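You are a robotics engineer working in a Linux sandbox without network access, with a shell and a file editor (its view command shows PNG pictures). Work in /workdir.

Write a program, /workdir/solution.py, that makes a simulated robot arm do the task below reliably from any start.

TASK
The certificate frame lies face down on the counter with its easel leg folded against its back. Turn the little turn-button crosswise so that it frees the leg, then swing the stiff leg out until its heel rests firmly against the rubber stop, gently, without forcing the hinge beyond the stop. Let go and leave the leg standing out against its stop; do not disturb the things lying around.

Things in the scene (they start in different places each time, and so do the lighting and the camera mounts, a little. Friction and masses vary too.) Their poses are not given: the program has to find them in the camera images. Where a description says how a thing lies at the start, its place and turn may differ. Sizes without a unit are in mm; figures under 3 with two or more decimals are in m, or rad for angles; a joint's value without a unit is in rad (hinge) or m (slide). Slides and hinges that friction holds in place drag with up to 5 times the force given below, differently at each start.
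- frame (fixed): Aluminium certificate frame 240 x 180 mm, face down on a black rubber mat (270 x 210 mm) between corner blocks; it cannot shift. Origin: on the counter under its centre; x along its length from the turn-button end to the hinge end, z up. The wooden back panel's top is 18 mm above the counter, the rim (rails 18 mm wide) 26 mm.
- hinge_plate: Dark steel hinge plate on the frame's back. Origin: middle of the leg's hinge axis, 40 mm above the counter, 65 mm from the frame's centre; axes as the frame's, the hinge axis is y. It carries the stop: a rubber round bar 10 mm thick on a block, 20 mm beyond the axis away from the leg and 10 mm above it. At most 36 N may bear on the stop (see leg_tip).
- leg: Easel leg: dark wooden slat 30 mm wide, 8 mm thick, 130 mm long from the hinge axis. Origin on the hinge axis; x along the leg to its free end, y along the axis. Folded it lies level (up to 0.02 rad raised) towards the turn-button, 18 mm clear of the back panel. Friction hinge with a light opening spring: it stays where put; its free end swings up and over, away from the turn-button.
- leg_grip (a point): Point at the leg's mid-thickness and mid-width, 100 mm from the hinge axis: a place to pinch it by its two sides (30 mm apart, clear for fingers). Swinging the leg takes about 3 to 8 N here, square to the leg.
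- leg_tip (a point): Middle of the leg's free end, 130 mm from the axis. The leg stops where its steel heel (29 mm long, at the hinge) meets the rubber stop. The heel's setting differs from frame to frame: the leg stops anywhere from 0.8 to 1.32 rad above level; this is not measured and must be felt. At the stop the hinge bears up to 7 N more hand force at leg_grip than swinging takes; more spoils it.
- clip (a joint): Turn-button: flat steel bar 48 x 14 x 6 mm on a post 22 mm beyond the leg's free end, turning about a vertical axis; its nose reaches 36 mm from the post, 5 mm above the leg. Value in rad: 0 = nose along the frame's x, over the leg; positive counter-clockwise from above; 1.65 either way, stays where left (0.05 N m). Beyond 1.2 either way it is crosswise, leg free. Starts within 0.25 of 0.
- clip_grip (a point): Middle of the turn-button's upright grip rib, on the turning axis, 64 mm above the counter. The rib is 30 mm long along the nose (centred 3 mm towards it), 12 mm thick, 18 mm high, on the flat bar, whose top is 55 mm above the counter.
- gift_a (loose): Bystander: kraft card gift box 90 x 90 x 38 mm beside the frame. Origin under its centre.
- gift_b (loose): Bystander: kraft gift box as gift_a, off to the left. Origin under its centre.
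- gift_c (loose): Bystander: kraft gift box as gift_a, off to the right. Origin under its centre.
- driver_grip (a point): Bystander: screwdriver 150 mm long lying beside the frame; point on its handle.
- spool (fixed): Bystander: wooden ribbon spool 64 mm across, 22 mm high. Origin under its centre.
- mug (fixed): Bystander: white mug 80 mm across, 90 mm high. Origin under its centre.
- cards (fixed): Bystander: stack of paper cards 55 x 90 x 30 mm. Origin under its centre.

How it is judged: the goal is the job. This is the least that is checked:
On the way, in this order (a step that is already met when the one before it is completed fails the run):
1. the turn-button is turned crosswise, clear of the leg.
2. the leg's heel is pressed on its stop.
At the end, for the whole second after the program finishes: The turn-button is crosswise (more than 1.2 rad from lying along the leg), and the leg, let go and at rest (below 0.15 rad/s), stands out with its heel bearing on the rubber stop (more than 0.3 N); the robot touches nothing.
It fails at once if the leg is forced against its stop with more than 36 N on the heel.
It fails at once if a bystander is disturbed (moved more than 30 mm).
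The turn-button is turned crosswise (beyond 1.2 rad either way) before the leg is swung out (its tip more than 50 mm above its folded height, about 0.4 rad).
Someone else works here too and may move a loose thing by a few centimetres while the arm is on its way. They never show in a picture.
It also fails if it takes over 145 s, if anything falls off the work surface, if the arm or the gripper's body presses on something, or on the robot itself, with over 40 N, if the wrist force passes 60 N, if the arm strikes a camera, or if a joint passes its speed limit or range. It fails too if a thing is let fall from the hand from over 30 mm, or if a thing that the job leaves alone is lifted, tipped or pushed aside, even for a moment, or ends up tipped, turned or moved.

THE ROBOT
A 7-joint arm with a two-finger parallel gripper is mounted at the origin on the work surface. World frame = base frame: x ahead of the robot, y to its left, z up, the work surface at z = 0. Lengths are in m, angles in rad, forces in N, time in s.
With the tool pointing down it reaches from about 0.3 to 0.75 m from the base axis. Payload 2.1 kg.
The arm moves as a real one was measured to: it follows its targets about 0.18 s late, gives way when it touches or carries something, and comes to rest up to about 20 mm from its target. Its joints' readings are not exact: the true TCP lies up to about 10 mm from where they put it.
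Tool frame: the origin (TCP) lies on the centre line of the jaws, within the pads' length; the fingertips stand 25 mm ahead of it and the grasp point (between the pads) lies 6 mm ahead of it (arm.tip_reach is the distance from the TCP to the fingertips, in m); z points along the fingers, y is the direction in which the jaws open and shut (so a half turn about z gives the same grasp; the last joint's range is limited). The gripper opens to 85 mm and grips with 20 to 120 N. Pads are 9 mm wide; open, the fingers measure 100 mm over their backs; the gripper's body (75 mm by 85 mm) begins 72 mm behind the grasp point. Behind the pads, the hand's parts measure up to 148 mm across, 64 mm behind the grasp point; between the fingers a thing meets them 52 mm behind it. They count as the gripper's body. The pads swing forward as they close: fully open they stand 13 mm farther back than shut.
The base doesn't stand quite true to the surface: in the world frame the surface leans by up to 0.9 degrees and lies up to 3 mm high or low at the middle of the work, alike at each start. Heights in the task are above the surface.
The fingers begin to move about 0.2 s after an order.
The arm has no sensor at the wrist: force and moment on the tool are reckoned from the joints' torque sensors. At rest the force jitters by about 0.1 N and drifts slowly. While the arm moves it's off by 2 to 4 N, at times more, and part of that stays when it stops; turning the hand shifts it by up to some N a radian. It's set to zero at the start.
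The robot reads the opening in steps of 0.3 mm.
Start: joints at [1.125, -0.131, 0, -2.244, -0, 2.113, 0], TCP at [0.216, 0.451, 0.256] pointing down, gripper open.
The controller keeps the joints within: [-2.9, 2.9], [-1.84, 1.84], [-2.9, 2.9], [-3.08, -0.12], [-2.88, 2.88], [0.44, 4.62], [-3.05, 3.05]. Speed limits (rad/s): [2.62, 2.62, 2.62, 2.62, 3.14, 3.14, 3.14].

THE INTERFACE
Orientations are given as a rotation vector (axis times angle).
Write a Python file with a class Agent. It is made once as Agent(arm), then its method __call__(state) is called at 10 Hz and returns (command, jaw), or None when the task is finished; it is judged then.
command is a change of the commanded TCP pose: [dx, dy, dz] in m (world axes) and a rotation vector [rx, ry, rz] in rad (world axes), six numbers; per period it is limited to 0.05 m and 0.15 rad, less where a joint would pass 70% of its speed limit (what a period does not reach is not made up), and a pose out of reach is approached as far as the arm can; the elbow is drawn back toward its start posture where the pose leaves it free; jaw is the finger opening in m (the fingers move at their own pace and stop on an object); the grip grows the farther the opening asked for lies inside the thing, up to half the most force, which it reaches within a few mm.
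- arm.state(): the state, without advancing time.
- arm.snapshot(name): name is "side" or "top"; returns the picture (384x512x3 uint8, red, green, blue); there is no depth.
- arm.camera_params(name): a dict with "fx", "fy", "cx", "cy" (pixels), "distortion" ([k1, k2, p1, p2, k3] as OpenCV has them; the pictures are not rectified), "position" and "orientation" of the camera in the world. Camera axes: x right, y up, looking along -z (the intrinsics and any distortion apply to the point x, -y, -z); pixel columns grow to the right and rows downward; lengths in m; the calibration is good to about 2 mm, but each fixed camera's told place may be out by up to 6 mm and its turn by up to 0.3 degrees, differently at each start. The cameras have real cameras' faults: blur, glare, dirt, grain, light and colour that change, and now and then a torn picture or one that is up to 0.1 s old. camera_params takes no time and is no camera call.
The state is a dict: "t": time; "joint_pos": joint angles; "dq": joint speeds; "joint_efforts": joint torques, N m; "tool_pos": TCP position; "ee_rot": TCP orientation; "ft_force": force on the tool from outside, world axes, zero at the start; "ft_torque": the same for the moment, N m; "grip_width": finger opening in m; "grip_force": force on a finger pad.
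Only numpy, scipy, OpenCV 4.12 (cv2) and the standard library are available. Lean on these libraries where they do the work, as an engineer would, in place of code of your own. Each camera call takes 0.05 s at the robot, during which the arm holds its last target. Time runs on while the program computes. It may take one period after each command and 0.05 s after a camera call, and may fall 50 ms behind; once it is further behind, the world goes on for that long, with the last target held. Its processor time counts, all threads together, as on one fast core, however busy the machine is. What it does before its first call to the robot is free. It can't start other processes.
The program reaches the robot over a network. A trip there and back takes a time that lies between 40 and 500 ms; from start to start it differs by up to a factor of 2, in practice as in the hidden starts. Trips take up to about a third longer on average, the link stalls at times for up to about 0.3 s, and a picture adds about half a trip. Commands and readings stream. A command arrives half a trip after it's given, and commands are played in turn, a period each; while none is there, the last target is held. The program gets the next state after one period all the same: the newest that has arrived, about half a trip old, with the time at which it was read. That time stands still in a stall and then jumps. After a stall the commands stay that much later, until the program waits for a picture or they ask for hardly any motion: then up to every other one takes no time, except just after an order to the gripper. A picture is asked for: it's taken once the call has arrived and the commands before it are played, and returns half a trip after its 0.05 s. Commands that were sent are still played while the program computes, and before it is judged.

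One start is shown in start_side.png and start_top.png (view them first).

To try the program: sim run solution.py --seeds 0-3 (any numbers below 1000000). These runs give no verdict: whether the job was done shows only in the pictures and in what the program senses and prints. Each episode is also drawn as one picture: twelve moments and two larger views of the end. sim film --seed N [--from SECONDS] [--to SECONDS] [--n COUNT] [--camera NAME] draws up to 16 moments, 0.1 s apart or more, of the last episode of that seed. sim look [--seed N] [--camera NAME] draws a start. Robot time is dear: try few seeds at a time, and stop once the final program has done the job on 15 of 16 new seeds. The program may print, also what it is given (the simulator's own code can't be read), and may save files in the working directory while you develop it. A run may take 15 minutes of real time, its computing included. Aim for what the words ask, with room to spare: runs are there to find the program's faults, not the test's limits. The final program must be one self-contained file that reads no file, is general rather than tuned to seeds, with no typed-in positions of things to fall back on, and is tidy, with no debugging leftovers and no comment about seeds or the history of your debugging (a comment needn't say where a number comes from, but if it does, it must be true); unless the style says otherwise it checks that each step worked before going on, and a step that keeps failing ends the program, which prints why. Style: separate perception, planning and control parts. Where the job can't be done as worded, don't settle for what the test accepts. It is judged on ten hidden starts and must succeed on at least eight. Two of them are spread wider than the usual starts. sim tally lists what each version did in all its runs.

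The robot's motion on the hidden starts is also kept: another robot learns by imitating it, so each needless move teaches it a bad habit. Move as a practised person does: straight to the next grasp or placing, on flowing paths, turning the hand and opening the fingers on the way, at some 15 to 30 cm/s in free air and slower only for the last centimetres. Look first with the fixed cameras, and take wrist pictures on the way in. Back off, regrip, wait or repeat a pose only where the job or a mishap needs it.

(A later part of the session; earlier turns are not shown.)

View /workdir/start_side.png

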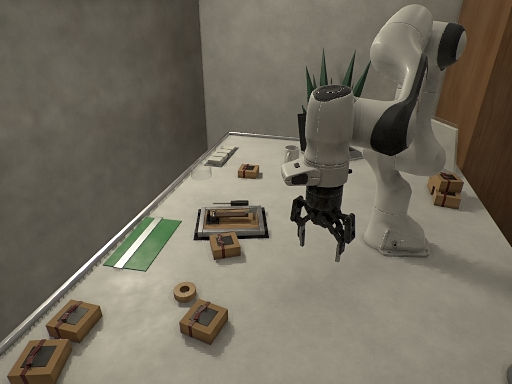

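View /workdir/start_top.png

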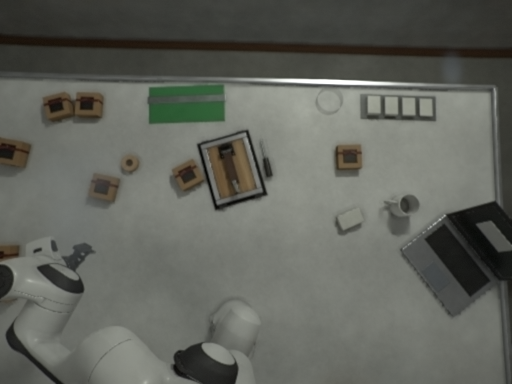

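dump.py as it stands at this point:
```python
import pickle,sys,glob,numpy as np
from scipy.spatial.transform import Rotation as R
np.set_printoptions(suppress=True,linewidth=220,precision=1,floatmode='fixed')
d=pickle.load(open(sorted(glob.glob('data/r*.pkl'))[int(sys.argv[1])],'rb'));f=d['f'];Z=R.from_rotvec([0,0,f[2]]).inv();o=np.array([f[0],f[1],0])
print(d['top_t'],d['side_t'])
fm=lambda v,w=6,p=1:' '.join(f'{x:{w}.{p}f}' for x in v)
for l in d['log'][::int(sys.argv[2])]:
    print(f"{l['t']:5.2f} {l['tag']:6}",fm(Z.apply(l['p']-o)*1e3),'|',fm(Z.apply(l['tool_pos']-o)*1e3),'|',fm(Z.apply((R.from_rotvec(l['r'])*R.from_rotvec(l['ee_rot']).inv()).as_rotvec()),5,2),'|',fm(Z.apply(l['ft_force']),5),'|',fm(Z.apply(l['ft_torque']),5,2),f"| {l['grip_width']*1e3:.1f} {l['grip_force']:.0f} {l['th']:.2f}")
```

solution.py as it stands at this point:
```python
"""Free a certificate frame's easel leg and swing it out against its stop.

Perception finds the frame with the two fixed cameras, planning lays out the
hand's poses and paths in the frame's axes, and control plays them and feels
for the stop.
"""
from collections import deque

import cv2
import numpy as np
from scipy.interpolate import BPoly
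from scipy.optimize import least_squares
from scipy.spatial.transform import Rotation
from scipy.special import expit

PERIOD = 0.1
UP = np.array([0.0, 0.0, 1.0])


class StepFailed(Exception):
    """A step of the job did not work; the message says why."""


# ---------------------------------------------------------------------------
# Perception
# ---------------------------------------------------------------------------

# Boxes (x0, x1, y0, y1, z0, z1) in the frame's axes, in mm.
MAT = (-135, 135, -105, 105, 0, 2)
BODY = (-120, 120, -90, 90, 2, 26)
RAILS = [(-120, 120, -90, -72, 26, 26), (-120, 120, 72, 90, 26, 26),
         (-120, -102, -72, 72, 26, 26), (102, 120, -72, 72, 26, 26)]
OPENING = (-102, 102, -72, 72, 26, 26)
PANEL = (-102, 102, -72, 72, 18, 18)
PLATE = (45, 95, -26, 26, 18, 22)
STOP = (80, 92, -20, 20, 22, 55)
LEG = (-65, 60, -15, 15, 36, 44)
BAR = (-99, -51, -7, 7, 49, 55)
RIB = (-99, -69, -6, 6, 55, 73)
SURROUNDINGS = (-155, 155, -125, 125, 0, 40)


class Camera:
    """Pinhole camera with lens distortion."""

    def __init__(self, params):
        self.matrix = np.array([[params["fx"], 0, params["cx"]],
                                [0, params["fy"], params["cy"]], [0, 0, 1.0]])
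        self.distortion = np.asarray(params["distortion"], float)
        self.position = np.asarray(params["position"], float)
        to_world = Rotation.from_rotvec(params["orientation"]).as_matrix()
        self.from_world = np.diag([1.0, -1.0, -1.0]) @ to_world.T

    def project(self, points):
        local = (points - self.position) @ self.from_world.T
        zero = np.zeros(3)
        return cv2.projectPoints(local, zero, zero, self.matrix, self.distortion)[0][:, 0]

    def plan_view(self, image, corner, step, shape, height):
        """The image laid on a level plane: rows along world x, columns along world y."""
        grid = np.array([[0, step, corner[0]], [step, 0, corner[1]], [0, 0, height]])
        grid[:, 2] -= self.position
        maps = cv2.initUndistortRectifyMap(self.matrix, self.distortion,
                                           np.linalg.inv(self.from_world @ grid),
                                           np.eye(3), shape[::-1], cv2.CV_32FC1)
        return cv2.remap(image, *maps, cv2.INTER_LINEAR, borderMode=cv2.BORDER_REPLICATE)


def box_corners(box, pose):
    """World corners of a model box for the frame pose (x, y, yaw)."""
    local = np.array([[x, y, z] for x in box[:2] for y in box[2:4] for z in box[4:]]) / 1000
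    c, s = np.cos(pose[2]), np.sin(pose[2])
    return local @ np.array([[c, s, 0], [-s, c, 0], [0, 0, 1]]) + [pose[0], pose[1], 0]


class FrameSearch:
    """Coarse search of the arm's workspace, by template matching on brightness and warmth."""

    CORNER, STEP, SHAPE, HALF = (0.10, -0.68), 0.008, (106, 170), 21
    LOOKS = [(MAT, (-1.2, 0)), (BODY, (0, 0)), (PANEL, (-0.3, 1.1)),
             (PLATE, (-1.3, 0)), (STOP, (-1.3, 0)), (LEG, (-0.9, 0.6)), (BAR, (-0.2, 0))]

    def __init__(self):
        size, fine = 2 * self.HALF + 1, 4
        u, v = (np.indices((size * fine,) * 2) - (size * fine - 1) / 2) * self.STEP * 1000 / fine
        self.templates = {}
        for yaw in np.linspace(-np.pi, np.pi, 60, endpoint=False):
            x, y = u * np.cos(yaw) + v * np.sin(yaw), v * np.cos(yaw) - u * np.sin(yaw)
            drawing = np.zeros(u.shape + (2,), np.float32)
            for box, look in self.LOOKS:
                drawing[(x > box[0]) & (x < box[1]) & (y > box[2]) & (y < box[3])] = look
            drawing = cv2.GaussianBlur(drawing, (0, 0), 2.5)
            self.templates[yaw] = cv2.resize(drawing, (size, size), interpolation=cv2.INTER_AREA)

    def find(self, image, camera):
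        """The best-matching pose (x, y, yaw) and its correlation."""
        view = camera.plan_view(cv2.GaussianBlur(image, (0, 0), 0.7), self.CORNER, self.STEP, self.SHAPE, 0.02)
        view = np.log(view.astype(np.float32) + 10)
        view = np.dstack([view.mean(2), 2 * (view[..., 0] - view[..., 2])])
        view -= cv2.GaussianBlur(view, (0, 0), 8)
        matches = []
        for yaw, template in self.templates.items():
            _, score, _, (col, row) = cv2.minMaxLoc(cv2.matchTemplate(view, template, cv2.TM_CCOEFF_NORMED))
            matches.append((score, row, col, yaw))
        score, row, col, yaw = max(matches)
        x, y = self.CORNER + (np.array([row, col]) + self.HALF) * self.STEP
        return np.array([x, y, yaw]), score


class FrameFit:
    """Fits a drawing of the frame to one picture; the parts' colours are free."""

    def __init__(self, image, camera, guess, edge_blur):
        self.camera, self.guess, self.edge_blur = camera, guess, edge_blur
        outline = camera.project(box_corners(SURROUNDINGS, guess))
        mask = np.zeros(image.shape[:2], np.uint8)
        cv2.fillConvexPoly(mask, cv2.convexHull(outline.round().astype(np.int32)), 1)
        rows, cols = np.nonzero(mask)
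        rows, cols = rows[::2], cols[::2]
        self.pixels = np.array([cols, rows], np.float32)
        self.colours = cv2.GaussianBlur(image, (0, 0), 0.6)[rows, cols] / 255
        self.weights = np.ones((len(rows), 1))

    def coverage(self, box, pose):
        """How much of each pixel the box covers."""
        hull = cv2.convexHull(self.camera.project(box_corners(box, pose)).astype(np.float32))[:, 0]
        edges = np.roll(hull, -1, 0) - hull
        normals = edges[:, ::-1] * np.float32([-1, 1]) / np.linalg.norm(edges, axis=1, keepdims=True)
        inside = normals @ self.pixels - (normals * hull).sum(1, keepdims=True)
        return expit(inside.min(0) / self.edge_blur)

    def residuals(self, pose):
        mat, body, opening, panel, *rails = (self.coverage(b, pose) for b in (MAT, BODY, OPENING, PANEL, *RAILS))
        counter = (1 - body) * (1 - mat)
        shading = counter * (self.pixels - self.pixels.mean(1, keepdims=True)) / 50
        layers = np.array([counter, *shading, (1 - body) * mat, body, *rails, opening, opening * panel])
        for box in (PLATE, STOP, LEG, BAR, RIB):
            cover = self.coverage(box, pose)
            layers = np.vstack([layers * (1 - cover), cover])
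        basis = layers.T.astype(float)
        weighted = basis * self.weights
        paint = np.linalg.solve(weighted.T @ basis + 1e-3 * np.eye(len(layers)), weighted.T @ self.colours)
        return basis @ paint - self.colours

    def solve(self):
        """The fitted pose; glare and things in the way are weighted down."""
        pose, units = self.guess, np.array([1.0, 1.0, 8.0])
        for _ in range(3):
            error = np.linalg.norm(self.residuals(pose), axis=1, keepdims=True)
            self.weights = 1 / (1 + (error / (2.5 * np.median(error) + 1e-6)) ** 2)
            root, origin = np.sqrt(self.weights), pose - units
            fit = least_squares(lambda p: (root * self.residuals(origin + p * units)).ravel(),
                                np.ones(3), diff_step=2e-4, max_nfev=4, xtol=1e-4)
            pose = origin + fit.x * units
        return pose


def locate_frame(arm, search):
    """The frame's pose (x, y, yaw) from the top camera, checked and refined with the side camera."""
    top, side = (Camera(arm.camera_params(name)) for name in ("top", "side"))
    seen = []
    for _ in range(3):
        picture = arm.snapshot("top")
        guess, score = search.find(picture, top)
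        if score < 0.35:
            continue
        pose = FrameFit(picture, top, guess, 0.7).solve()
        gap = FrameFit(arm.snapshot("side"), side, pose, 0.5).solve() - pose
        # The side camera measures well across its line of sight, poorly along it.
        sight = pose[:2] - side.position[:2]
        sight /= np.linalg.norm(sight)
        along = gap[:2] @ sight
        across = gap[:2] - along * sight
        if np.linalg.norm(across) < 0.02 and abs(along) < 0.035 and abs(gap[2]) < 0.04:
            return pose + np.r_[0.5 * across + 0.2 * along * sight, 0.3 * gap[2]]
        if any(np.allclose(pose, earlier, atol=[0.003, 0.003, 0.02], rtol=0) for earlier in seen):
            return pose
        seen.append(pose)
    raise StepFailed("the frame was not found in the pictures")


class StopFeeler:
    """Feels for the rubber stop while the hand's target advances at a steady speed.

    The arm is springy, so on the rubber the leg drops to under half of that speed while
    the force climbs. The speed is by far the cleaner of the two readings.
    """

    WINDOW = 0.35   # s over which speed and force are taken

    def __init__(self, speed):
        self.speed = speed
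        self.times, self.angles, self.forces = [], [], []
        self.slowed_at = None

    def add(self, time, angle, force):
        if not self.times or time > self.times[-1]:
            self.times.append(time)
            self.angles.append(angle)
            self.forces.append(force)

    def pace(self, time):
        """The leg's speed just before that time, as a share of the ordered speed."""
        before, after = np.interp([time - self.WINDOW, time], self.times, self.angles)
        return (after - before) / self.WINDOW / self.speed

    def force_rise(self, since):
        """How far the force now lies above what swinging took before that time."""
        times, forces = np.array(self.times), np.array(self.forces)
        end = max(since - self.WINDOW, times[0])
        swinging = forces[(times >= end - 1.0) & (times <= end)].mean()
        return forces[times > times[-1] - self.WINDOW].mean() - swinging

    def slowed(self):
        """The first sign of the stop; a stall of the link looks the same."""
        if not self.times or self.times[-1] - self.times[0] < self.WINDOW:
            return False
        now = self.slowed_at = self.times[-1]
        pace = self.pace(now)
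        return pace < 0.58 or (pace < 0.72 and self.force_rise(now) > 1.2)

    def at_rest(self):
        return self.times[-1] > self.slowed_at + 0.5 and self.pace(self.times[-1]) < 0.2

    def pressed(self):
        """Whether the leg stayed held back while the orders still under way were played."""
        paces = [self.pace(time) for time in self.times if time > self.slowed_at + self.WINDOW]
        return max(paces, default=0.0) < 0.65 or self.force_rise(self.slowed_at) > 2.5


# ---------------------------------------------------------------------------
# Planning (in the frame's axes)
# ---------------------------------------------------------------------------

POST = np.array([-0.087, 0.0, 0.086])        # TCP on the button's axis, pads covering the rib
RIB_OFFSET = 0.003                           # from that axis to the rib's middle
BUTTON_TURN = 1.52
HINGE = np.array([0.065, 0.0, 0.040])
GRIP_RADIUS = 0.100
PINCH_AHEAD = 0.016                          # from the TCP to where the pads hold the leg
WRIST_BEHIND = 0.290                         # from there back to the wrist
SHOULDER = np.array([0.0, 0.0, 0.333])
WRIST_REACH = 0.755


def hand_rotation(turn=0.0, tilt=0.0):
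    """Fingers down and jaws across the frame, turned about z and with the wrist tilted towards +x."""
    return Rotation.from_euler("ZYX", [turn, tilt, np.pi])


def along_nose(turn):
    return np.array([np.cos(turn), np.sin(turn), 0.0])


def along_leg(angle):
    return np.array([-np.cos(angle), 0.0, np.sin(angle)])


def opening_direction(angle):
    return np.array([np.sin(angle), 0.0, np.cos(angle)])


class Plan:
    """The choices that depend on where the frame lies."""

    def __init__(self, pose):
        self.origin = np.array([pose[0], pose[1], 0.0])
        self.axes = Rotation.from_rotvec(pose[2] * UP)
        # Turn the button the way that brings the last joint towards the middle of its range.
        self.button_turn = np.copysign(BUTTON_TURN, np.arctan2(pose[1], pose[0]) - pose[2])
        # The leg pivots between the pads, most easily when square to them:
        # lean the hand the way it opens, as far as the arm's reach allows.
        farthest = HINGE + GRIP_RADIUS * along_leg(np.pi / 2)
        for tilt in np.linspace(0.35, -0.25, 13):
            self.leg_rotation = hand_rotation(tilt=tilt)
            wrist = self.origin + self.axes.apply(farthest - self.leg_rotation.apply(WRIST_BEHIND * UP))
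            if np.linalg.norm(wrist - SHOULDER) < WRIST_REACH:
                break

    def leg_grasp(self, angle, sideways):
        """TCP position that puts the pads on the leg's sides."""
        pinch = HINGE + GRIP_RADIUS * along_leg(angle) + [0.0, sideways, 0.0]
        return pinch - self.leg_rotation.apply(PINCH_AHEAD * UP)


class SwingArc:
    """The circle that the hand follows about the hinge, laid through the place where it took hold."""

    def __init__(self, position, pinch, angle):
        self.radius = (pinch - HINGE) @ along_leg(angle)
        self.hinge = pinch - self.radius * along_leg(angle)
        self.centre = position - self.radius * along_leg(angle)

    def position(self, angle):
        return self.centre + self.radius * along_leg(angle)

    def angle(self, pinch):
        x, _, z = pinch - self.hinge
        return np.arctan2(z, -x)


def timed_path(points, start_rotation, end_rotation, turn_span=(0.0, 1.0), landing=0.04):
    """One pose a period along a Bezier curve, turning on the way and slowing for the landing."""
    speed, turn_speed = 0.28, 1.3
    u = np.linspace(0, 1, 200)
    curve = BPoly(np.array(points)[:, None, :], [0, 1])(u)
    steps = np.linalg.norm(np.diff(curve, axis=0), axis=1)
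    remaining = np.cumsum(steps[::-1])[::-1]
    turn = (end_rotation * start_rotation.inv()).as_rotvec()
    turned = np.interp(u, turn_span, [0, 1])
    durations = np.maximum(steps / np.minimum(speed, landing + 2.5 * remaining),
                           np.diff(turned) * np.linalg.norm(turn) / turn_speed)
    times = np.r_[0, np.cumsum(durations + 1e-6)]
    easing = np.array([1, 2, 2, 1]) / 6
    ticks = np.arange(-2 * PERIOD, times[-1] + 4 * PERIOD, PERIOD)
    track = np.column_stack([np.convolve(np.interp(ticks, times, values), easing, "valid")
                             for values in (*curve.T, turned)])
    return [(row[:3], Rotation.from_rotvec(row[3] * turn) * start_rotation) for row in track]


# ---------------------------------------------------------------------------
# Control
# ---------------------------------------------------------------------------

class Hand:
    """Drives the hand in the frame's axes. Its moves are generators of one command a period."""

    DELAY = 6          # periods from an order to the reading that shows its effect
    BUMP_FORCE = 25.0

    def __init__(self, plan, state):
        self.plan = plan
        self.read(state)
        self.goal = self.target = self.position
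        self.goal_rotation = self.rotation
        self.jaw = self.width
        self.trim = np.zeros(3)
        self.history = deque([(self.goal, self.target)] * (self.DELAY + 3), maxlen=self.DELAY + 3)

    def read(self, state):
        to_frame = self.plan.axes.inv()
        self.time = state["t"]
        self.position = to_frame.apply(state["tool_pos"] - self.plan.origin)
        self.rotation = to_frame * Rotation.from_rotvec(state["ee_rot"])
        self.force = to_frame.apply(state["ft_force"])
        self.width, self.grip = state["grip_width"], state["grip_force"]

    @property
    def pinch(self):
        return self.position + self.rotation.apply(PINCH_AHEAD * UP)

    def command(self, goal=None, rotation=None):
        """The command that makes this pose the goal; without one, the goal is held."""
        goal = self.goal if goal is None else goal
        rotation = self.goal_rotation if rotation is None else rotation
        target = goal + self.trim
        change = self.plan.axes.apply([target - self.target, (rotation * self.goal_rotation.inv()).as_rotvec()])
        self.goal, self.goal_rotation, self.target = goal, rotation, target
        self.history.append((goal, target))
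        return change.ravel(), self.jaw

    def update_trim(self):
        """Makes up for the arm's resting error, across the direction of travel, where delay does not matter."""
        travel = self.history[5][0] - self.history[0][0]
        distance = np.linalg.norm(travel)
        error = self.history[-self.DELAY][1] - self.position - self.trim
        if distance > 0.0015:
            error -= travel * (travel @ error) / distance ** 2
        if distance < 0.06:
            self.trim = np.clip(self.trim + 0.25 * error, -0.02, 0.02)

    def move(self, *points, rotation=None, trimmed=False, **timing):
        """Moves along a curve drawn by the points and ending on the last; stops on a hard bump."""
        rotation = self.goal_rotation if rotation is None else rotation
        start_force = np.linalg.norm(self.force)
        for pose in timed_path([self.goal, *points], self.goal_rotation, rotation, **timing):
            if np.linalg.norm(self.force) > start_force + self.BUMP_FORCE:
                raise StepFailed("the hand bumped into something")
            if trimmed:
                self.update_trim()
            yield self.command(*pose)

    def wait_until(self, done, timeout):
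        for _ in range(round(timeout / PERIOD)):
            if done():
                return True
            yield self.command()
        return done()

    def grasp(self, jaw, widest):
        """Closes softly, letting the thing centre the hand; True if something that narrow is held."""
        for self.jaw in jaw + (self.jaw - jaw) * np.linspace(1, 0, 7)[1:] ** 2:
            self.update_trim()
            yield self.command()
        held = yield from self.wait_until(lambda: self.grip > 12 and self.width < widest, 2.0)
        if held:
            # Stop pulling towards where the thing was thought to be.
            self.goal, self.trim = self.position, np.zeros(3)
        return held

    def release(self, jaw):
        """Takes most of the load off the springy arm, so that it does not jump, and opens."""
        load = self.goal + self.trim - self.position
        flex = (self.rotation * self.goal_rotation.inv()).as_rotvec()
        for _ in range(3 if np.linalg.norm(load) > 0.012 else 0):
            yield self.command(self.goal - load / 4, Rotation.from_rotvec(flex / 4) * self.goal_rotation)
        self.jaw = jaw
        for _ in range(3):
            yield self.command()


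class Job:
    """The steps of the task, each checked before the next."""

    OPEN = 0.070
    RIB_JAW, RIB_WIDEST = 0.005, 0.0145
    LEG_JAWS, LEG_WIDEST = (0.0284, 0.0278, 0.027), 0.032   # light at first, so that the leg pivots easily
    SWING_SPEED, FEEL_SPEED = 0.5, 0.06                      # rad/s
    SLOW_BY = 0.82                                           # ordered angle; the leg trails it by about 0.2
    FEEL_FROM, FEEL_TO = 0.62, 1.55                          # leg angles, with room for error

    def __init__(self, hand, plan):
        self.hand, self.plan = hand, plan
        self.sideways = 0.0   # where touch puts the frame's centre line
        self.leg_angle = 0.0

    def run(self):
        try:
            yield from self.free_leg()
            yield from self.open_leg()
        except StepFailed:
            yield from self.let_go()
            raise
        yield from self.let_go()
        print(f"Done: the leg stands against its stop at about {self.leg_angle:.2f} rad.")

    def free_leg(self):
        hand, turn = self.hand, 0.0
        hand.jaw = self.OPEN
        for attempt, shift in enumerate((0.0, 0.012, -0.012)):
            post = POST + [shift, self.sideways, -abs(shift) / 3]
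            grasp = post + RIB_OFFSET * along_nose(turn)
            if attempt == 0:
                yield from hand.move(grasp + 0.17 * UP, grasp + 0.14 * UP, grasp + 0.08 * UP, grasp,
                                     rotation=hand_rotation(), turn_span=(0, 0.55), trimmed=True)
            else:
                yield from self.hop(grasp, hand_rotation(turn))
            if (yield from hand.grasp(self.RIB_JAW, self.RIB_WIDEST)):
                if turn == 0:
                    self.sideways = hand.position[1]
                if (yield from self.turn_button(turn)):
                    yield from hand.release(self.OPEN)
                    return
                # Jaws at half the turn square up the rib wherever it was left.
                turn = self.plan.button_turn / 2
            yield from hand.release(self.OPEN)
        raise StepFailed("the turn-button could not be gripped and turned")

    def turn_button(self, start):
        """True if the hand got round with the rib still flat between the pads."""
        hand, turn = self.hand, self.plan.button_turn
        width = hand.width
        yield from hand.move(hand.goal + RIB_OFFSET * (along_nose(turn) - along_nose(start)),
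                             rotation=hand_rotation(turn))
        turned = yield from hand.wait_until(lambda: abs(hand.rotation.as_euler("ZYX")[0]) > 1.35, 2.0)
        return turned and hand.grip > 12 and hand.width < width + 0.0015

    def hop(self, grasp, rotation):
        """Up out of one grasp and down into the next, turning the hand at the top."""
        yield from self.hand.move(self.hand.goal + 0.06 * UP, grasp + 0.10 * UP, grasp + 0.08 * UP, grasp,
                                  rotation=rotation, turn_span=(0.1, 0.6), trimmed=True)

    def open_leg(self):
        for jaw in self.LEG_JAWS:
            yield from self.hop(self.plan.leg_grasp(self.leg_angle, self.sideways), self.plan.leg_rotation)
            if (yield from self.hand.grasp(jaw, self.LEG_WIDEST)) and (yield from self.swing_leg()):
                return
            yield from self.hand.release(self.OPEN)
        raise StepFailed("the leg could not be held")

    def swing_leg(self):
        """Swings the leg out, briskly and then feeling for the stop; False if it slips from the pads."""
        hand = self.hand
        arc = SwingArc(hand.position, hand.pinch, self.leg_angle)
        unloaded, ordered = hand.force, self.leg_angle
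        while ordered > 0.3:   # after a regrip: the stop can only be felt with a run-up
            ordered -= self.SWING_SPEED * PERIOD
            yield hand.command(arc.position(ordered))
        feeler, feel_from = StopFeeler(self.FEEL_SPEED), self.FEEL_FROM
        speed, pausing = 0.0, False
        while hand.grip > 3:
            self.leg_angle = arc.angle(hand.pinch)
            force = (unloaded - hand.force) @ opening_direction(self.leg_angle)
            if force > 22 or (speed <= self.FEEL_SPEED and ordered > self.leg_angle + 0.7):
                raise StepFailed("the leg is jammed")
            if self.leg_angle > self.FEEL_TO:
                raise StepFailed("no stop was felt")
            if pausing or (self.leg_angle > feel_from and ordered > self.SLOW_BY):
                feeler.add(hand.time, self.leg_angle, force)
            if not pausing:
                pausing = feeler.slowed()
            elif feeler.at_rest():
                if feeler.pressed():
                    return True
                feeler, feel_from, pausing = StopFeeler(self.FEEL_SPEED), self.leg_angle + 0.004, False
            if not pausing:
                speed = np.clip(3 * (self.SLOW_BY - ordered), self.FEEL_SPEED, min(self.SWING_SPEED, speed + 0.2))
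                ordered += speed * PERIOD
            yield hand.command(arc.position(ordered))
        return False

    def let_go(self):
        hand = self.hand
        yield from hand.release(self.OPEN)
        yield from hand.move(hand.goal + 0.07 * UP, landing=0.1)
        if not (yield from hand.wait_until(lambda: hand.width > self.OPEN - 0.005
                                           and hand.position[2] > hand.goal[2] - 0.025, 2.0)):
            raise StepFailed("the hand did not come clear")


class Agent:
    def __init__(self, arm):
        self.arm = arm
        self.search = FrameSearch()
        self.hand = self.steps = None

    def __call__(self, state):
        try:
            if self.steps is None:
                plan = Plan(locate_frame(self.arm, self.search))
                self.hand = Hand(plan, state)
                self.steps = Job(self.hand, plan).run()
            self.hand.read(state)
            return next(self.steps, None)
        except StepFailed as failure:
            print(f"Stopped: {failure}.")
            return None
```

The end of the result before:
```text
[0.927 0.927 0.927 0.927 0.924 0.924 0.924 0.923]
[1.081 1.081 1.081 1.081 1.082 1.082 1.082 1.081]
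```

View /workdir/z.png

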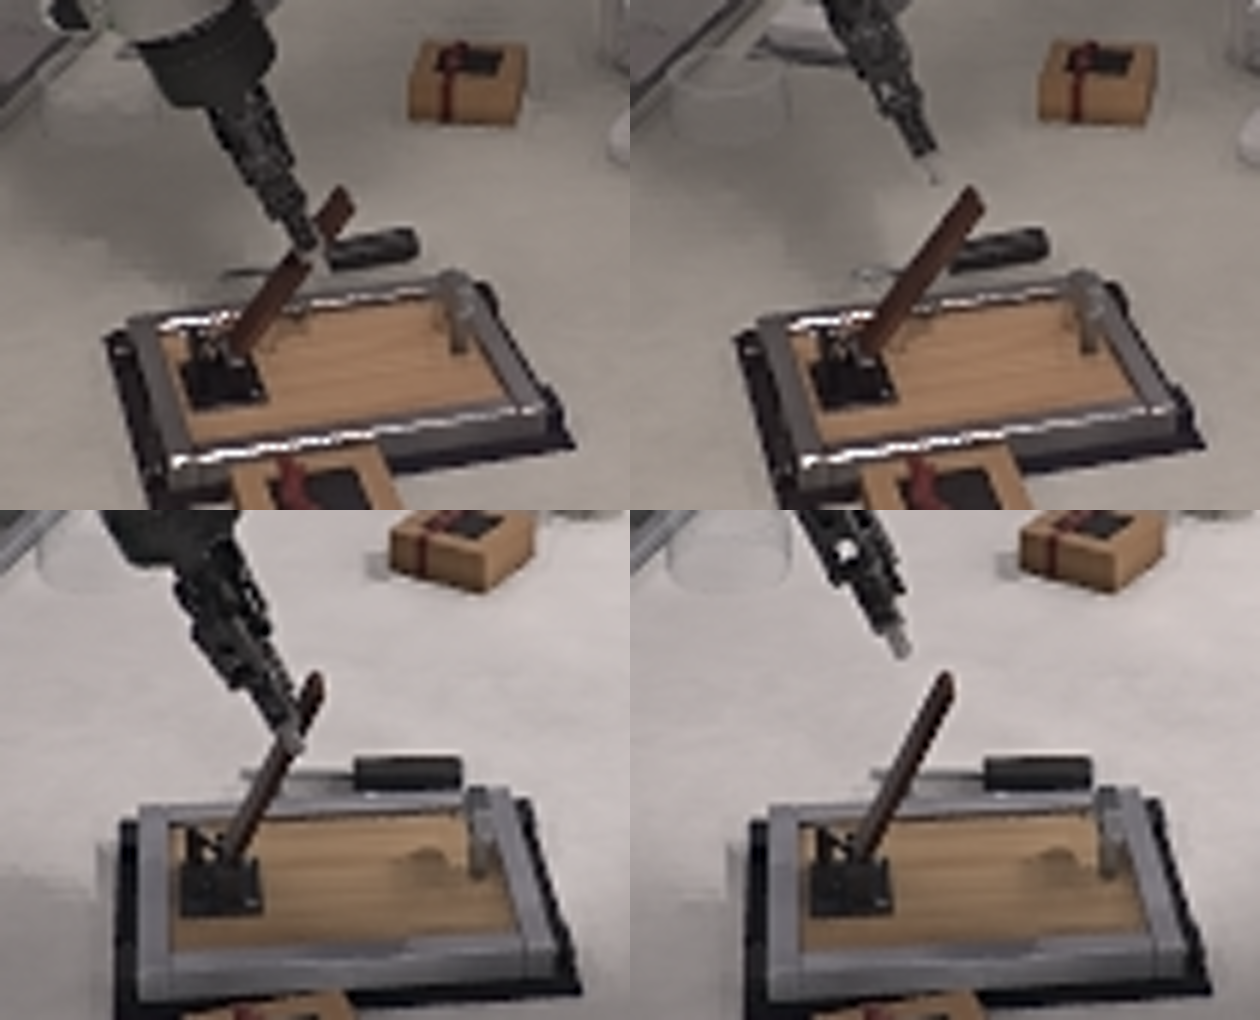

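```bash
cd /workdir; python3 - <<'E'
s=open('solution.py').read()
def rep(a,b):
    global s
    assert s.count(a)==1,a
    s=s.replace(a,b)
rep("self.slowed_at + 0.5 and","self.slowed_at + 0.7 and")
rep('''def timed_path(''','''def arrival_curve(grasp):
    """Control points of a sweep that ends straight down on the grasp."""
    return [grasp + height * UP for height in (0.17, 0.14, 0.08, 0.0)]


def hop_curve(start, grasp):
    """Control points of an arch: straight up out of one grasp and straight down into the next."""
    return [start + 0.06 * UP, grasp + 0.10 * UP, grasp + 0.08 * UP, grasp]


def timed_path(''')
rep('''    def move(self, *points, rotation=None, trimmed=False, **timing):
        """Moves along a curve drawn by the points and ending on the last; stops on a hard bump."""
        rotation = self.goal_rotation if rotation is None else rotation
''','''    def move(self, points, rotation, trimmed=False, **timing):
        """Moves along a curve drawn by the points and ending on the last; stops on a hard bump."""
''')
rep('''hand.move(grasp + 0.17 * UP, grasp + 0.14 * UP, grasp + 0.08 * UP, grasp,
                                     rotation=hand_rotation(), turn_span=(0, 0.55), trimmed=True)''','''hand.move(arrival_curve(grasp), hand_rotation(), turn_span=(0, 0.55), trimmed=True)''')
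rep('''hand.move(hand.goal + RIB_OFFSET * (along_nose(turn) - along_nose(start)),
                             rotation=hand_rotation(turn))''','''hand.move([hand.goal + RIB_OFFSET * (along_nose(turn) - along_nose(start))], hand_rotation(turn))''')
rep('''        """Up out of one grasp and down into the next, turning the hand at the top."""
        yield from self.hand.move(self.hand.goal + 0.06 * UP, grasp + 0.10 * UP, grasp + 0.08 * UP, grasp,
                                  rotation=rotation, turn_span=(0.1, 0.6), trimmed=True)''','''        """Over to the next grasp, turning the hand at the top of the arch."""
        yield from self.hand.move(hop_curve(self.hand.goal, grasp), rotation, turn_span=(0.1, 0.6), trimmed=True)''')
rep("hand.move(hand.goal + 0.07 * UP, landing=0.1)","hand.move([hand.goal + 0.07 * UP], hand.goal_rotation, landing=0.1)")
rep("travel = self.history[5][0] - self.history[0][0]","travel = self.history[2 - self.DELAY][0] - self.history[0][0]")
rep('''lambda: self.grip > 12 and self.width < widest, 2.0)''','''lambda: self.grip > 12 and self.width < widest
                                          and abs(self.position[2] - self.goal[2]) < 0.012, 2.0)''')
rep("        speed, pausing = 0.0, False\n","        speed, pause_at = 0.0, None\n")
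a=s.index("            if pausing or (");b=s.index("            yield hand.command(arc.position(ordered))\n        return False")
s=s[:a]+'''            if pause_at is not None or (self.leg_angle > feel_from and ordered > self.SLOW_BY):
                feeler.add(hand.time, self.leg_angle, force)
            if pause_at is None:
                if feeler.slowed():
                    pause_at = ordered + self.FOLLOW_THROUGH
            elif feeler.at_rest():
                if feeler.pressed():
                    return True
                # A false alarm: feel afresh once the leg is under way again.
                feeler, feel_from, pause_at = StopFeeler(self.FEEL_SPEED), self.leg_angle + 0.004, None
            speed = np.clip(3 * (self.SLOW_BY - ordered), self.FEEL_SPEED, min(self.SWING_SPEED, speed + 0.2))
            ordered = min(ordered + speed * PERIOD, pause_at or np.inf)
'''+s[b:]
rep('''    FEEL_FROM, FEEL_TO = 0.62, 1.55                          # leg angles, with room for error
''','''    FEEL_FROM, FEEL_TO = 0.62, 1.55                          # leg angles, with room for error
    FOLLOW_THROUGH = 0.012                                   # ordered after the first sign of the stop
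''')
rep("    FEEL_FROM, FEEL_TO","    FEEL_FROM, FEEL_TO")
open('solution.py','w').write(s)
E
cat > f1.py <<'E'
# faults: frame seen 22 mm too near; commands starved for 0.3 s twice during the feel
_lf=locate_frame
def locate_frame(a,s):
    p=_lf(a,s); return p-.022*np.array([np.cos(p[2]),np.sin(p[2]),0])
_A3=Agent
class Agent(_A3):
    n=0;held=0
    def __call__(s,st):
        if s.d['log'] and s.d['log'][-1]['tag']=='swing':
            s.n+=1
            if s.n in(48,49,50): return np.zeros(6),s.hand.jaw
        return super().__call__(st)
E
cat > f2.py <<'E'
# faults: first turn reported failed; jaws opened mid-swing once
_tb=Job.turn_button
def _tb2(self,start):
    r=yield from _tb(self,start); print('turn',start,r,self.hand.width); return r and start!=0
Job.turn_button=_tb2
_A3=Agent
class Agent(_A3):
    n=0
    def __call__(s,st):
        if s.d['log'] and s.d['log'][-1]['tag']=='swing':
            s.n+=1
            if s.n==42: s.hand.jaw=.033
        return super().__call__(st)
E
cat solution.py dev_tail.py f1.py > dev3.py; cat solution.py dev_tail.py f2.py > dev4.py; sim run dev3.py --seeds 21; python3 dump.py -1 5 | cut -c1-150| head -50; sim run dev4.py --seeds 13;  python3 dump.py -1 5 | cut -c1-150
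```

```text
seed 21: ran (37.25 s, 0.76 s of it while the program computed)
  peaks (forces smoothed over 0.04 s; joint_speed as a share of its limit): {'wrist_N': 15.36, 'joint_speed': 0.41}
  printed:
      trig t=20.7 th=0.744 pace=0.46 | coast 0.036 in 1.09s maxpace 0.97 rise 1.1 minfree 0.88 -> False
      trig t=32.8 th=1.332 pace=0.55 | coast 0.018 in 0.90s maxpace 0.44 rise 1.5 minfree 0.79 -> True
    Done: the leg stands against its stop at about 1.35 rad.
    data/r1799218196696.pkl [ 0.5305879   0.14648177 -0.61963842]
seed 21 drawn, picture: /workdir/pics/film_14_21.png
1 run
0.325 35.8167
 0.00 free_leg -428.7   63.9  253.5 | -433.3   64.7  253.5 |  0.00 -0.00 -0.01 |   0.0   0.0   0.0 |  0.00 -0.01 -0.00 | 85.3 0 0.00
 2.03 free_leg -309.5   41.7  252.3 | -432.5   64.9  253.5 |  0.00 -0.00 -0.33 |  -0.1  -0.3   0.2 | -0.08  0.13  0.08 | 81.8 0 0.00
 2.51 free_leg -178.9   17.2  240.9 | -339.0   56.8  248.0 |  0.01 -0.02 -0.66 |   1.0   1.9  -0.8 | -0.05 -0.01 -0.06 | 69.9 0 0.00
 3.02 free_leg -109.2    4.3  213.6 | -201.1   23.7  244.4 |  0.01 -0.02 -0.79 |   1.0   1.5  -0.1 | -0.15  0.06 -0.20 | 69.9 0 0.00
 3.52 free_leg  -84.4   -0.3  129.1 | -120.0    2.7  221.0 |  0.00 -0.01 -0.34 |   0.3  -0.2   0.8 |  0.12  0.18 -0.00 | 69.9 0 0.00
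 4.03 free_leg  -84.1   -0.4   88.0 |  -83.9   -2.7  147.1 |  0.01  0.01 -0.03 |   1.2   1.1   0.1 |  0.00  0.14 -0.31 | 69.9 0 0.00
 4.53 free_leg  -84.3    0.9   86.1 |  -83.6   -2.0   91.3 |  0.02  0.01 -0.01 |   0.8   0.5   1.3 |  0.20  0.32 -0.18 | 69.9 0 0.00
 5.03 free_leg  -84.5    1.3   86.1 |  -84.0   -1.3   86.9 |  0.02  0.01 -0.01 |   0.2   0.8   0.4 |  0.09  0.07 -0.10 | 42.9 0 0.00
 5.52 free_leg  -84.5    1.3   86.1 |  -84.9   -0.7   86.7 |  0.02  0.01 -0.01 |   0.4   0.5   0.6 |  0.10  0.13 -0.12 | 5.1 0 0.00
 6.03 free_leg  -84.5    1.3   86.1 |  -85.3   -0.5   86.5 |  0.02  0.00 -0.01 |   0.5   0.4   0.6 |  0.12  0.10 -0.09 | 5.1 0 0.00
 6.50 free_leg  -84.5    1.3   86.1 |  -85.6   -0.3   86.4 |  0.01  0.00 -0.01 |   0.3  -0.6   0.1 |  0.16  0.01  0.06 | 5.1 0 0.00
 7.03 free_leg  -84.5    1.3   86.1 |  -85.9   -0.1   86.4 |  0.01 -0.00 -0.01 |   0.3  -0.9   0.2 |  0.22  0.02  0.14 | 5.1 0 0.00
 7.52 free_leg  -76.0    1.3  137.2 |  -86.1    0.0   86.3 |  0.01 -0.00 -0.01 |   1.1  -0.9   0.2 |  0.20  0.14  0.01 | 15.9 0 0.00
 8.02 free_leg  -71.9   -0.1   93.2 |  -80.9    3.7  108.9 |  0.00  0.00 -0.01 |   0.5  -0.7  -0.2 |  0.20  0.07  0.09 | 69.9 0 0.00
 8.53 free_leg  -71.4   -0.8   83.2 |  -73.8    0.4  105.4 |  0.01 -0.00  0.01 |   1.6   1.0   0.7 |  0.08  0.26 -0.33 | 69.9 0 0.00
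 9.03 free_leg  -69.9   -0.3   83.2 |  -74.7   -1.3   82.6 |  0.01 -0.00  0.01 |   1.0   0.1   0.1 |  0.10  0.06 -0.09 | 69.9 0 0.00
 9.53 turn_button  -74.7   -5.3   82.7 |  -74.7   -5.3   82.7 |  0.02 -0.01  0.03 |  -1.3  -3.7   4.5 | -0.52  1.08 -0.07 | 8.9 62 0.00
10.03 turn_button  -75.8   -4.2   82.7 |  -74.8   -5.4   82.6 |  0.02 -0.00  0.59 |   0.4  -3.1   5.1 | -0.59  0.35 -0.14 | 8.9 61 0.00
10.53 turn_button  -77.0   -2.9   82.7 |  -73.5  -11.8   82.6 |  0.02 -0.00  0.81 |   2.3  -7.6   6.0 | -2.26 -0.00 -0.30 | 8.9 62 0.00
11.02 turn_button  -77.5   -2.3   82.7 |  -67.2  -19.0   82.7 |  0.03  0.00  0.46 |   3.2  -9.3   6.2 | -3.30 -1.46 -0.38 | 8.9 62 0.00
11.53 free_leg  -66.2  -16.4   82.7 |  -61.5  -21.2   82.7 |  0.01  0.00 -0.04 |   9.7  -6.2  -0.3 | -2.86 -2.82 -0.23 | 8.9 64 0.00
12.03 open_leg  -65.1  -16.2   95.6 |  -60.9  -21.6   82.7 |  0.00  0.01 -0.07 |   2.4  -0.8   0.6 | -1.07 -0.64 -0.04 | 8.9 63 0.00
12.52 open_leg  -53.3  -11.4  131.5 |  -66.0  -17.9   82.7 | -0.10  0.11 -0.61 |   1.8   2.5   0.2 | -0.34  0.34 -0.04 | 64.8 0 0.00
13.01 open_leg  -40.4   -6.1  135.2 |  -56.8  -16.5  124.6 | -0.13  0.16 -0.79 |   1.5   2.3   0.1 | -0.13  0.04 -0.23 | 69.9 0 0.00
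13.53 open_leg  -29.2   -1.7   77.8 |  -46.5  -11.5  135.8 | -0.06  0.08 -0.33 |   1.7  -0.0   0.4 |  0.15 -0.05 -0.09 | 69.9 0 0.00
14.01 open_leg  -27.0    0.1   55.7 |  -33.9  -10.7   91.5 |  0.01  0.01 -0.03 |   2.1   0.1   0.4 |  0.13 -0.14 -0.22 | 69.9 0 0.00
14.53 open_leg  -25.5    2.4   55.8 |  -31.5   -7.9   55.1 |  0.02  0.01 -0.02 |  -0.1   0.8  -0.1 | -0.04 -0.50 -0.09 | 69.9 0 0.00
15.03 open_leg  -25.4    2.3   55.8 |  -29.9   -6.1   56.5 |  0.01  0.00 -0.02 |  -2.1  -3.1   0.0 | -0.56  0.02  0.21 | 33.2 1 0.00
15.53 swing   -28.2   -7.5   72.5 |  -29.5   -7.4   56.6 |  0.01 -0.00 -0.01 |  -0.0  -3.9   1.1 | -1.29 -0.29  0.44 | 28.9 23 0.00
16.02 swing   -21.2   -7.5   96.4 |  -29.3   -7.7   56.8 |  0.01 -0.01 -0.01 |  -0.1  -1.1  -3.1 | -0.72 -0.40  0.11 | 28.9 22 0.00
16.52 swing    -8.5   -7.5  117.8 |  -27.8   -8.3   74.5 |  0.00 -0.01 -0.02 |  -1.9  -0.9  -4.7 | -0.11 -0.49  0.18 | 28.9 22 0.00
17.02 swing     0.4   -7.5  127.8 |  -22.0   -8.8   97.1 |  0.00 -0.01 -0.01 |  -4.2   0.6  -4.3 | -0.40  0.08 -0.03 | 28.9 22 0.00
17.53 swing     2.7   -7.5  130.0 |  -15.4   -9.1  112.1 |  0.00 -0.02 -0.02 |  -5.2  -0.6  -3.4 | -0.47  0.53  0.08 | 28.9 22 0.00
18.02 swing     4.9   -7.5  132.0 |  -13.9   -9.2  114.9 |  0.00 -0.03 -0.02 |  -4.9  -0.5  -3.1 | -0.54  0.71  0.00 | 28.9 22 0.00
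18.52 swing     7.2   -7.5  133.9 |  -12.5   -9.2  117.3 |  0.00 -0.03 -0.02 |  -4.6  -2.5  -2.6 | -0.25  0.97  0.10 | 28.9 22 0.00
19.01 swing     9.6   -7.5  135.8 |  -11.1   -9.3  119.7 |  0.00 -0.03 -0.02 |  -5.1  -2.2  -1.6 | -0.24  1.11  0.11 | 28.9 22 0.00
19.52 swing    12.0   -7.5  137.6 |   -9.5   -9.3  122.2 |  0.00 -0.03 -0.02 |  -4.8  -1.3  -0.9 | -0.37  1.34 -0.05 | 28.9 22 0.00
20.32 swing    14.4   -7.5  139.3 |   -6.9   -9.5  126.1 |  0.00 -0.03 -0.02 |  -5.5  -2.7  -1.6 | -0.24  1.38  0.14 | 28.9 22 0.00
20.81 swing    16.9   -7.5  140.9 |   -6.0   -9.5  127.3 |  0.00 -0.03 -0.02 |  -5.2  -2.4  -1.5 | -0.33  1.39  0.08 | 28.9 22 0.00
21.32 swing    16.9   -7.5  140.9 |   -4.4   -9.5  129.6 |  0.00 -0.03 -0.02 |  -5.7  -1.6  -0.9 | -0.42  1.48  0.04 | 28.9 22 0.00
21.82 swing    17.4   -7.5  141.2 |   -3.8   -9.6  130.3 |  0.00 -0.03 -0.02 |  -6.6  -1.9  -0.7 | -0.40  1.31  0.15 | 28.9 22 0.00
22.32 swing    20.0   -7.5  142.8 |   -3.7   -9.6  130.4 |  0.00 -0.03 -0.02 |  -6.8  -2.0  -1.1 | -0.42  1.32  0.17 | 28.9 22 0.00
22.83 swing    22.6   -7.5  144.3 |   -2.0   -9.6  132.7 |  0.00 -0.03 -0.02 |  -7.1  -1.4  -0.1 | -0.39  1.42  0.15 | 28.9 22 0.00
23.33 swing    25.3   -7.5  145.7 |    0.0   -9.7  135.2 |  0.00 -0.03 -0.02 |  -7.1  -1.4  -0.5 | -0.43  1.44  0.15 | 28.9 22 0.00
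23.81 swing    28.0   -7.5  147.0 |    2.1   -9.8  137.6 |  0.00 -0.03 -0.02 |  -6.9  -0.8  -0.3 | -0.47  1.52  0.12 | 28.9 22 0.00
24.33 swing    30.7   -7.5  148.2 |    4.4   -9.8  140.2 |  0.00 -0.03 -0.02 |  -8.0  -0.9  -0.8 | -0.53  1.31  0.19 | 28.9 22 0.00
24.82 swing    33.5   -7.5  149.4 |    6.7   -9.9  142.6 |  0.00 -0.03 -0.01 |  -7.7  -1.3  -1.5 | -0.49  1.30  0.22 | 28.9 22 0.00
25.32 swing    36.3   -7.5  150.4 |    9.2  -10.0  145.1 |  0.00 -0.03 -0.01 |  -7.7  -1.5  -0.1 | -0.32  1.42  0.22 | 28.9 23 0.00
25.82 swing    39.1   -7.5  151.4 |   11.4  -10.1  147.2 |  0.00 -0.03 -0.01 |  -7.8  -1.7  -0.3 | -0.34  1.46  0.22 | 28.9 23 0.00
seed 13: ran (32.69 s, 0.42 s of it while the program computed)
  peaks (forces smoothed over 0.04 s; joint_speed as a share of its limit): {'wrist_N': 12.92, 'joint_speed': 0.4}
  printed:
    turn 0.0 True 0.0108
    turn 0.76 True 0.01053
      trig t=27.6 th=0.656 pace=0.55 | coast 0.031 in 1.20s maxpace 0.56 rise 0.1 minfree 9.00 -> True
    Done: the leg stands against its stop at about 0.69 rad.
    data/r1799218239174.pkl [ 0.65276353  0.08463175 -0.08359274]
seed 13 drawn, picture: /workdir/pics/film_15_13.png
1 run
0.425 31.2
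 0.00 free_leg -462.9  325.4  253.5 | -466.4  328.4  253.5 |  0.00 -0.00 -0.01 |   0.0   0.0   0.0 | -0.00 -0.00 -0.01 | 85.3 0 0.00
 1.93 free_leg -370.8  246.3  253.2 | -466.4  328.4  253.5 |  0.00 -0.00 -0.15 |   0.1   0.2   0.0 | -0.01  0.00 -0.01 | 85.3 0 0.00
 2.43 free_leg -264.7  155.1  249.4 | -406.3  288.2  248.4 |  0.01 -0.01 -0.27 |  -0.2   2.0   0.2 | -0.01  0.00 -0.12 | 69.9 0 0.00
 2.93 free_leg -159.3   64.6  234.7 | -299.0  190.2  249.3 |  0.00 -0.02 -0.43 |   2.3   1.2   0.9 | -0.10  0.02  0.09 | 69.9 0 0.00
 3.43 free_leg  -90.0    5.1  172.9 | -206.1   92.6  243.0 | -0.00 -0.00 -0.63 |   1.5   1.9   1.4 | -0.12  0.13 -0.16 | 69.9 0 0.00
 3.94 free_leg  -84.1   -0.0   99.8 | -116.3   14.8  206.7 |  0.00  0.00 -0.14 |   2.1   1.5   2.6 | -0.03  0.20 -0.28 | 69.9 0 0.00
 4.44 free_leg  -82.7    0.9   86.0 |  -89.7   -3.5  116.8 |  0.02 -0.00 -0.02 |   2.6   1.0   0.8 |  0.05  0.16 -0.17 | 69.9 0 0.00
 4.92 free_leg  -80.5    1.9   86.0 |  -88.0   -2.0   86.4 |  0.02 -0.01 -0.01 |   2.9   3.1   0.4 |  0.06  0.03 -0.45 | 69.9 0 0.00
 5.42 free_leg  -80.5    1.9   86.0 |  -87.2   -6.0   85.2 |  0.01 -0.01 -0.01 |  -3.4  -4.8   5.7 | -2.04  1.61 -0.36 | 16.7 4 0.00
 5.92 turn_button  -88.1   -6.3   85.4 |  -87.3   -7.2   85.4 |  0.01 -0.01  0.45 |  -1.0  -1.8   6.3 | -1.36  1.20 -0.53 | 10.8 57 0.00
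 6.44 turn_button  -89.3   -5.0   85.4 |  -87.3   -7.8   85.3 |  0.01 -0.01  0.92 |   1.9   0.9   5.8 | -0.69  0.63 -0.53 | 10.8 58 0.00
 6.93 turn_button  -90.1   -4.2   85.4 |  -87.0   -8.5   85.3 |  0.01 -0.01  0.71 |  -0.2   0.3   3.7 | -1.12  0.10 -0.30 | 10.8 58 0.00
 7.42 turn_button  -90.1   -4.2   85.4 |  -86.6   -8.9   85.2 |  0.00 -0.01  0.18 |   1.3  -1.9   1.1 | -1.11 -0.47  0.01 | 10.8 57 0.00
 7.92 free_leg  -90.8   -2.2  101.1 |  -86.4   -8.9   85.3 |  0.00 -0.01  0.00 |   1.3  -2.1   2.0 | -1.33 -0.50  0.05 | 10.8 56 0.00
 8.44 free_leg  -81.0   -1.5  152.8 |  -88.3   -5.6   84.2 | -0.00 -0.01 -0.58 |   3.5   0.9   0.7 | -0.14 -0.00  0.50 | 42.9 0 0.00
 8.93 free_leg  -77.9   -3.1  100.9 |  -85.0   -1.9  125.7 |  0.00  0.00 -0.51 |   2.7   0.9   0.3 | -0.03 -0.01  0.39 | 69.9 0 0.00
 9.43 free_leg  -73.7   -4.1   85.9 |  -81.9   -4.4  137.4 |  0.01  0.00 -0.05 |   1.3   1.6   1.1 | -0.04  0.06 -0.02 | 69.9 0 0.00
 9.93 free_leg  -70.7   -4.2   85.9 |  -79.3   -5.1   87.1 |  0.01 -0.01 -0.02 |   2.9   1.8   1.6 | -0.18  0.18  0.11 | 69.9 0 0.00
10.43 free_leg  -69.9   -4.1   85.9 |  -78.8   -5.3   85.3 |  0.01 -0.01 -0.02 |   1.7   2.0   1.0 | -0.12  0.12 -0.02 | 39.1 0 0.00
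10.88 turn_button  -82.9   -0.6   86.6 |  -82.4   -0.8   86.6 |  0.00 -0.02  0.17 |  -0.8   2.7   1.8 |  0.15  0.83  0.34 | 13.5 47 0.00
11.43 turn_button  -84.4    0.0   86.6 |  -82.5   -0.6   86.6 |  0.01 -0.02  0.72 |   0.3  -0.1   3.6 | -0.68  0.50  0.30 | 13.5 47 0.00
11.93 turn_button  -84.4    0.1   86.6 |  -83.6    0.7   86.5 |  0.00 -0.02  0.31 |  -1.4   0.4   4.3 | -0.87  0.66 -0.01 | 10.5 54 0.00
12.43 open_leg  -83.5   -0.2   90.5 |  -86.0    0.8   86.4 | -0.00 -0.02  0.03 |  -3.1   0.6   5.2 | -0.97  0.62 -0.10 | 10.5 54 0.00
12.92 open_leg  -69.1   -2.5  129.4 |  -85.7    0.5   86.1 | -0.02 -0.00 -0.46 |   0.4   1.5   2.0 | -0.29  0.02  0.06 | 24.0 0 0.00
13.41 open_leg  -53.3   -4.5  139.2 |  -78.7   -2.2   99.7 | -0.03  0.03 -1.01 |   1.4   0.5  -0.4 | -0.05 -0.01  0.19 | 69.9 0 0.00
13.93 open_leg  -38.5   -5.4  100.3 |  -64.0   -5.4  134.2 | -0.01  0.03 -0.76 |   0.4   0.6   0.5 | -0.02  0.01 -0.09 | 69.9 0 0.00
14.43 open_leg  -32.2   -4.6   63.7 |  -54.4   -6.6  136.9 | -0.00  0.02 -0.24 |   3.1   3.1  -0.1 |  0.05 -0.14 -0.35 | 69.9 0 0.00
14.93 open_leg  -25.7   -4.1   62.5 |  -46.1   -8.1   83.6 |  0.01 -0.00 -0.03 |   1.8   2.4  -0.4 |  0.02 -0.08 -0.40 | 69.9 0 0.00
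15.43 open_leg  -23.5   -3.7   62.5 |  -38.6   -7.5   61.7 |  0.02 -0.00 -0.02 |   2.9   3.3   0.7 |  0.03  0.03 -0.50 | 69.9 0 0.00
15.94 open_leg  -23.5   -3.7   62.5 |  -31.0   -7.6   62.8 |  0.01  0.00 -0.02 |  -0.7  -2.0   4.9 | -1.75  0.93 -0.42 | 30.2 3 0.00
16.41 swing   -28.9   -8.1   83.0 |  -31.0   -8.1   62.9 |  0.00  0.00 -0.01 |  -0.8  -0.4   3.9 | -0.78  0.87 -0.22 | 28.9 22 0.00
16.93 swing   -20.9   -8.1  105.8 |  -30.9   -8.4   63.0 |  0.00  0.00 -0.01 |   0.8   1.3   0.7 | -0.55  0.52 -0.29 | 28.9 22 0.00
17.43 swing    -7.7   -8.1  125.7 |  -30.6   -8.4   69.8 | -0.00 -0.00 -0.01 |   2.4   2.5  -5.6 | -0.43  0.13 -0.45 | 28.9 22 0.00
17.92 swing    -1.6   -8.1  132.3 |  -27.1   -8.8   88.8 | -0.00 -0.02 -0.01 |  -0.9   1.3  -5.4 | -0.34  0.79 -0.36 | 28.9 22 0.00
18.44 swing     0.5   -8.1  134.3 |  -19.3   -9.2  108.0 | -0.00 -0.03 -0.01 |  -2.1   1.5  -5.6 | -0.41  1.00 -0.36 | 28.9 22 0.00
18.93 swing     2.7   -8.1  136.2 |  -15.7   -9.3  114.3 | -0.00 -0.03 -0.01 |  -1.5   0.9  -4.8 | -0.43  1.22 -0.31 | 28.9 22 0.00
19.43 swing     4.9   -8.1  138.1 |  -13.9   -9.4  117.2 | -0.00 -0.03 -0.01 |  -1.4   0.9  -4.9 | -0.42  1.12 -0.30 | 28.9 22 0.00
19.94 swing     7.2   -8.1  139.9 |  -12.0   -9.4  120.1 | -0.00 -0.02 -0.01 |  -0.9   1.1  -4.2 | -0.39  1.14 -0.33 | 28.9 22 0.00
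20.43 swing     9.6   -8.1  141.6 |  -10.0   -9.5  122.9 | -0.00 -0.02 -0.01 |   0.0   1.0  -4.9 | -0.39  0.96 -0.30 | 28.9 22 0.00
20.93 swing    12.0   -8.1  143.2 |   -8.3   -9.5  124.9 | -0.00 -0.02 -0.01 |  -0.5   0.3  -4.9 | -0.38  1.05 -0.19 | 28.9 23 0.00
21.44 open_leg   -3.0   -9.2  129.8 |    6.8   -6.6  139.9 | -0.01  0.03 -0.00 |   2.7   3.1   1.8 |  0.02  0.16 -0.46 | 32.9 0 0.00
21.94 open_leg   -7.6   -9.6  177.0 |    5.8   -5.8  136.6 | -0.01  0.01 -0.01 |   3.3   2.6   2.3 |  0.01  0.20 -0.37 | 32.9 0 0.00
22.43 open_leg  -12.8  -11.1  129.2 |   -0.2   -5.8  130.0 | -0.01 -0.01 -0.02 |   3.9   3.0   2.2 | -0.01  0.33 -0.42 | 69.7 0 0.00
22.93 open_leg  -17.3  -11.9  129.3 |   -2.2   -5.6  170.3 | -0.01  0.01 -0.01 |   3.2   2.7   2.7 |  0.02 -0.05 -0.41 | 69.9 0 0.00
23.42 open_leg  -13.2  -11.1  129.3 |  -14.1   -8.7  124.4 | -0.01 -0.01 -0.01 |   1.8   1.9   0.4 |  0.00  0.12 -0.30 | 69.9 0 0.00
23.94 open_leg  -13.2  -11.1  129.3 |  -14.1   -8.8  124.0 | -0.01 -0.01 -0.01 |   1.7   2.1   1.6 |  0.01  0.16 -0.29 | 47.2 0 0.00
24.44 swing   -23.1   -9.6  111.5 |  -13.9   -9.5  124.5 | -0.00 -0.01 -0.01 |   0.0   1.2   1.5 | -0.21  0.67 -0.25 | 28.6 33 0.00
24.93 swing   -33.8   -9.6   87.6 |  -14.1   -9.4  124.2 | -0.00 -0.01 -0.01 |   0.7   0.8   5.6 | -0.32  0.44 -0.28 | 28.6 34 0.00
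25.39 swing   -25.2   -9.6  107.9 |  -18.3   -9.3  118.8 | -0.01  0.01 -0.01 |   1.1   0.7  12.6 | -0.40  0.55 -0.24 | 28.6 34 0.00
25.94 swing   -10.9   -9.6  127.8 |  -25.6   -9.0  106.4 | -0.01  0.01 -0.01 |   2.6   1.3   8.6 | -0.24  0.20 -0.31 | 28.6 33 0.00
26.43 swing    -5.9   -9.6  132.9 |  -24.5   -9.0  108.6 | -0.01  0.01 -0.01 |   1.8   1.9  -2.7 | -0.36 -0.12 -0.45 | 28.4 32 0.00
26.89 swing    -3.6   -9.6  135.0 |  -18.4   -9.2  118.2 | -0.01 -0.00 -0.01 |   0.1   1.7  -4.5 | -0.33  0.29 -0.39 | 28.4 33 0.00
27.43 swing    -1.3   -9.6  137.1 |  -16.8   -9.2  120.4 | -0.01 -0.01 -0.01 |   0.5   1.9  -3.9 | -0.34  0.57 -0.42 | 28.4 33 0.00
27.93 swing     0.2   -9.6  138.3 |  -15.7   -9.3  121.9 | -0.01 -0.01 -0.01 |  -0.2   2.1  -3.3 | -0.33  0.86 -0.46 | 28.4 33 0.00
28.43 swing     0.2   -9.6  138.3 |  -14.6   -9.3  123.2 | -0.00 -0.02 -0.01 |  -1.6   1.0  -3.6 | -0.32  0.98 -0.27 | 28.4 33 0.00
28.93 let_go   -7.1   -9.5  130.9 |  -14.4   -9.4  123.5 | -0.00 -0.01 -0.00 |  -1.3   1.3  -3.3 | -0.32  1.06 -0.31 | 28.4 33 0.00
29.43 let_go  -10.7   -9.4  131.3 |  -14.4   -9.3  123.5 | -0.00 -0.01 -0.00 |  -1.2   1.4  -2.0 | -0.31  1.00 -0.31 | 28.4 33 0.00
29.93 let_go  -10.7   -9.4  195.2 |  -14.7   -8.8  123.1 | -0.00 -0.01 -0.00 |   2.1   2.1   1.6 |  0.01  0.10 -0.33 | 53.2 0 0.00
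30.43 let_go  -10.7   -9.4  197.3 |   -8.5   -6.7  163.7 | -0.01  0.01 -0.00 |   2.3   2.0   0.4 |  0.01 -0.06 -0.29 | 69.9 0 0.00
```

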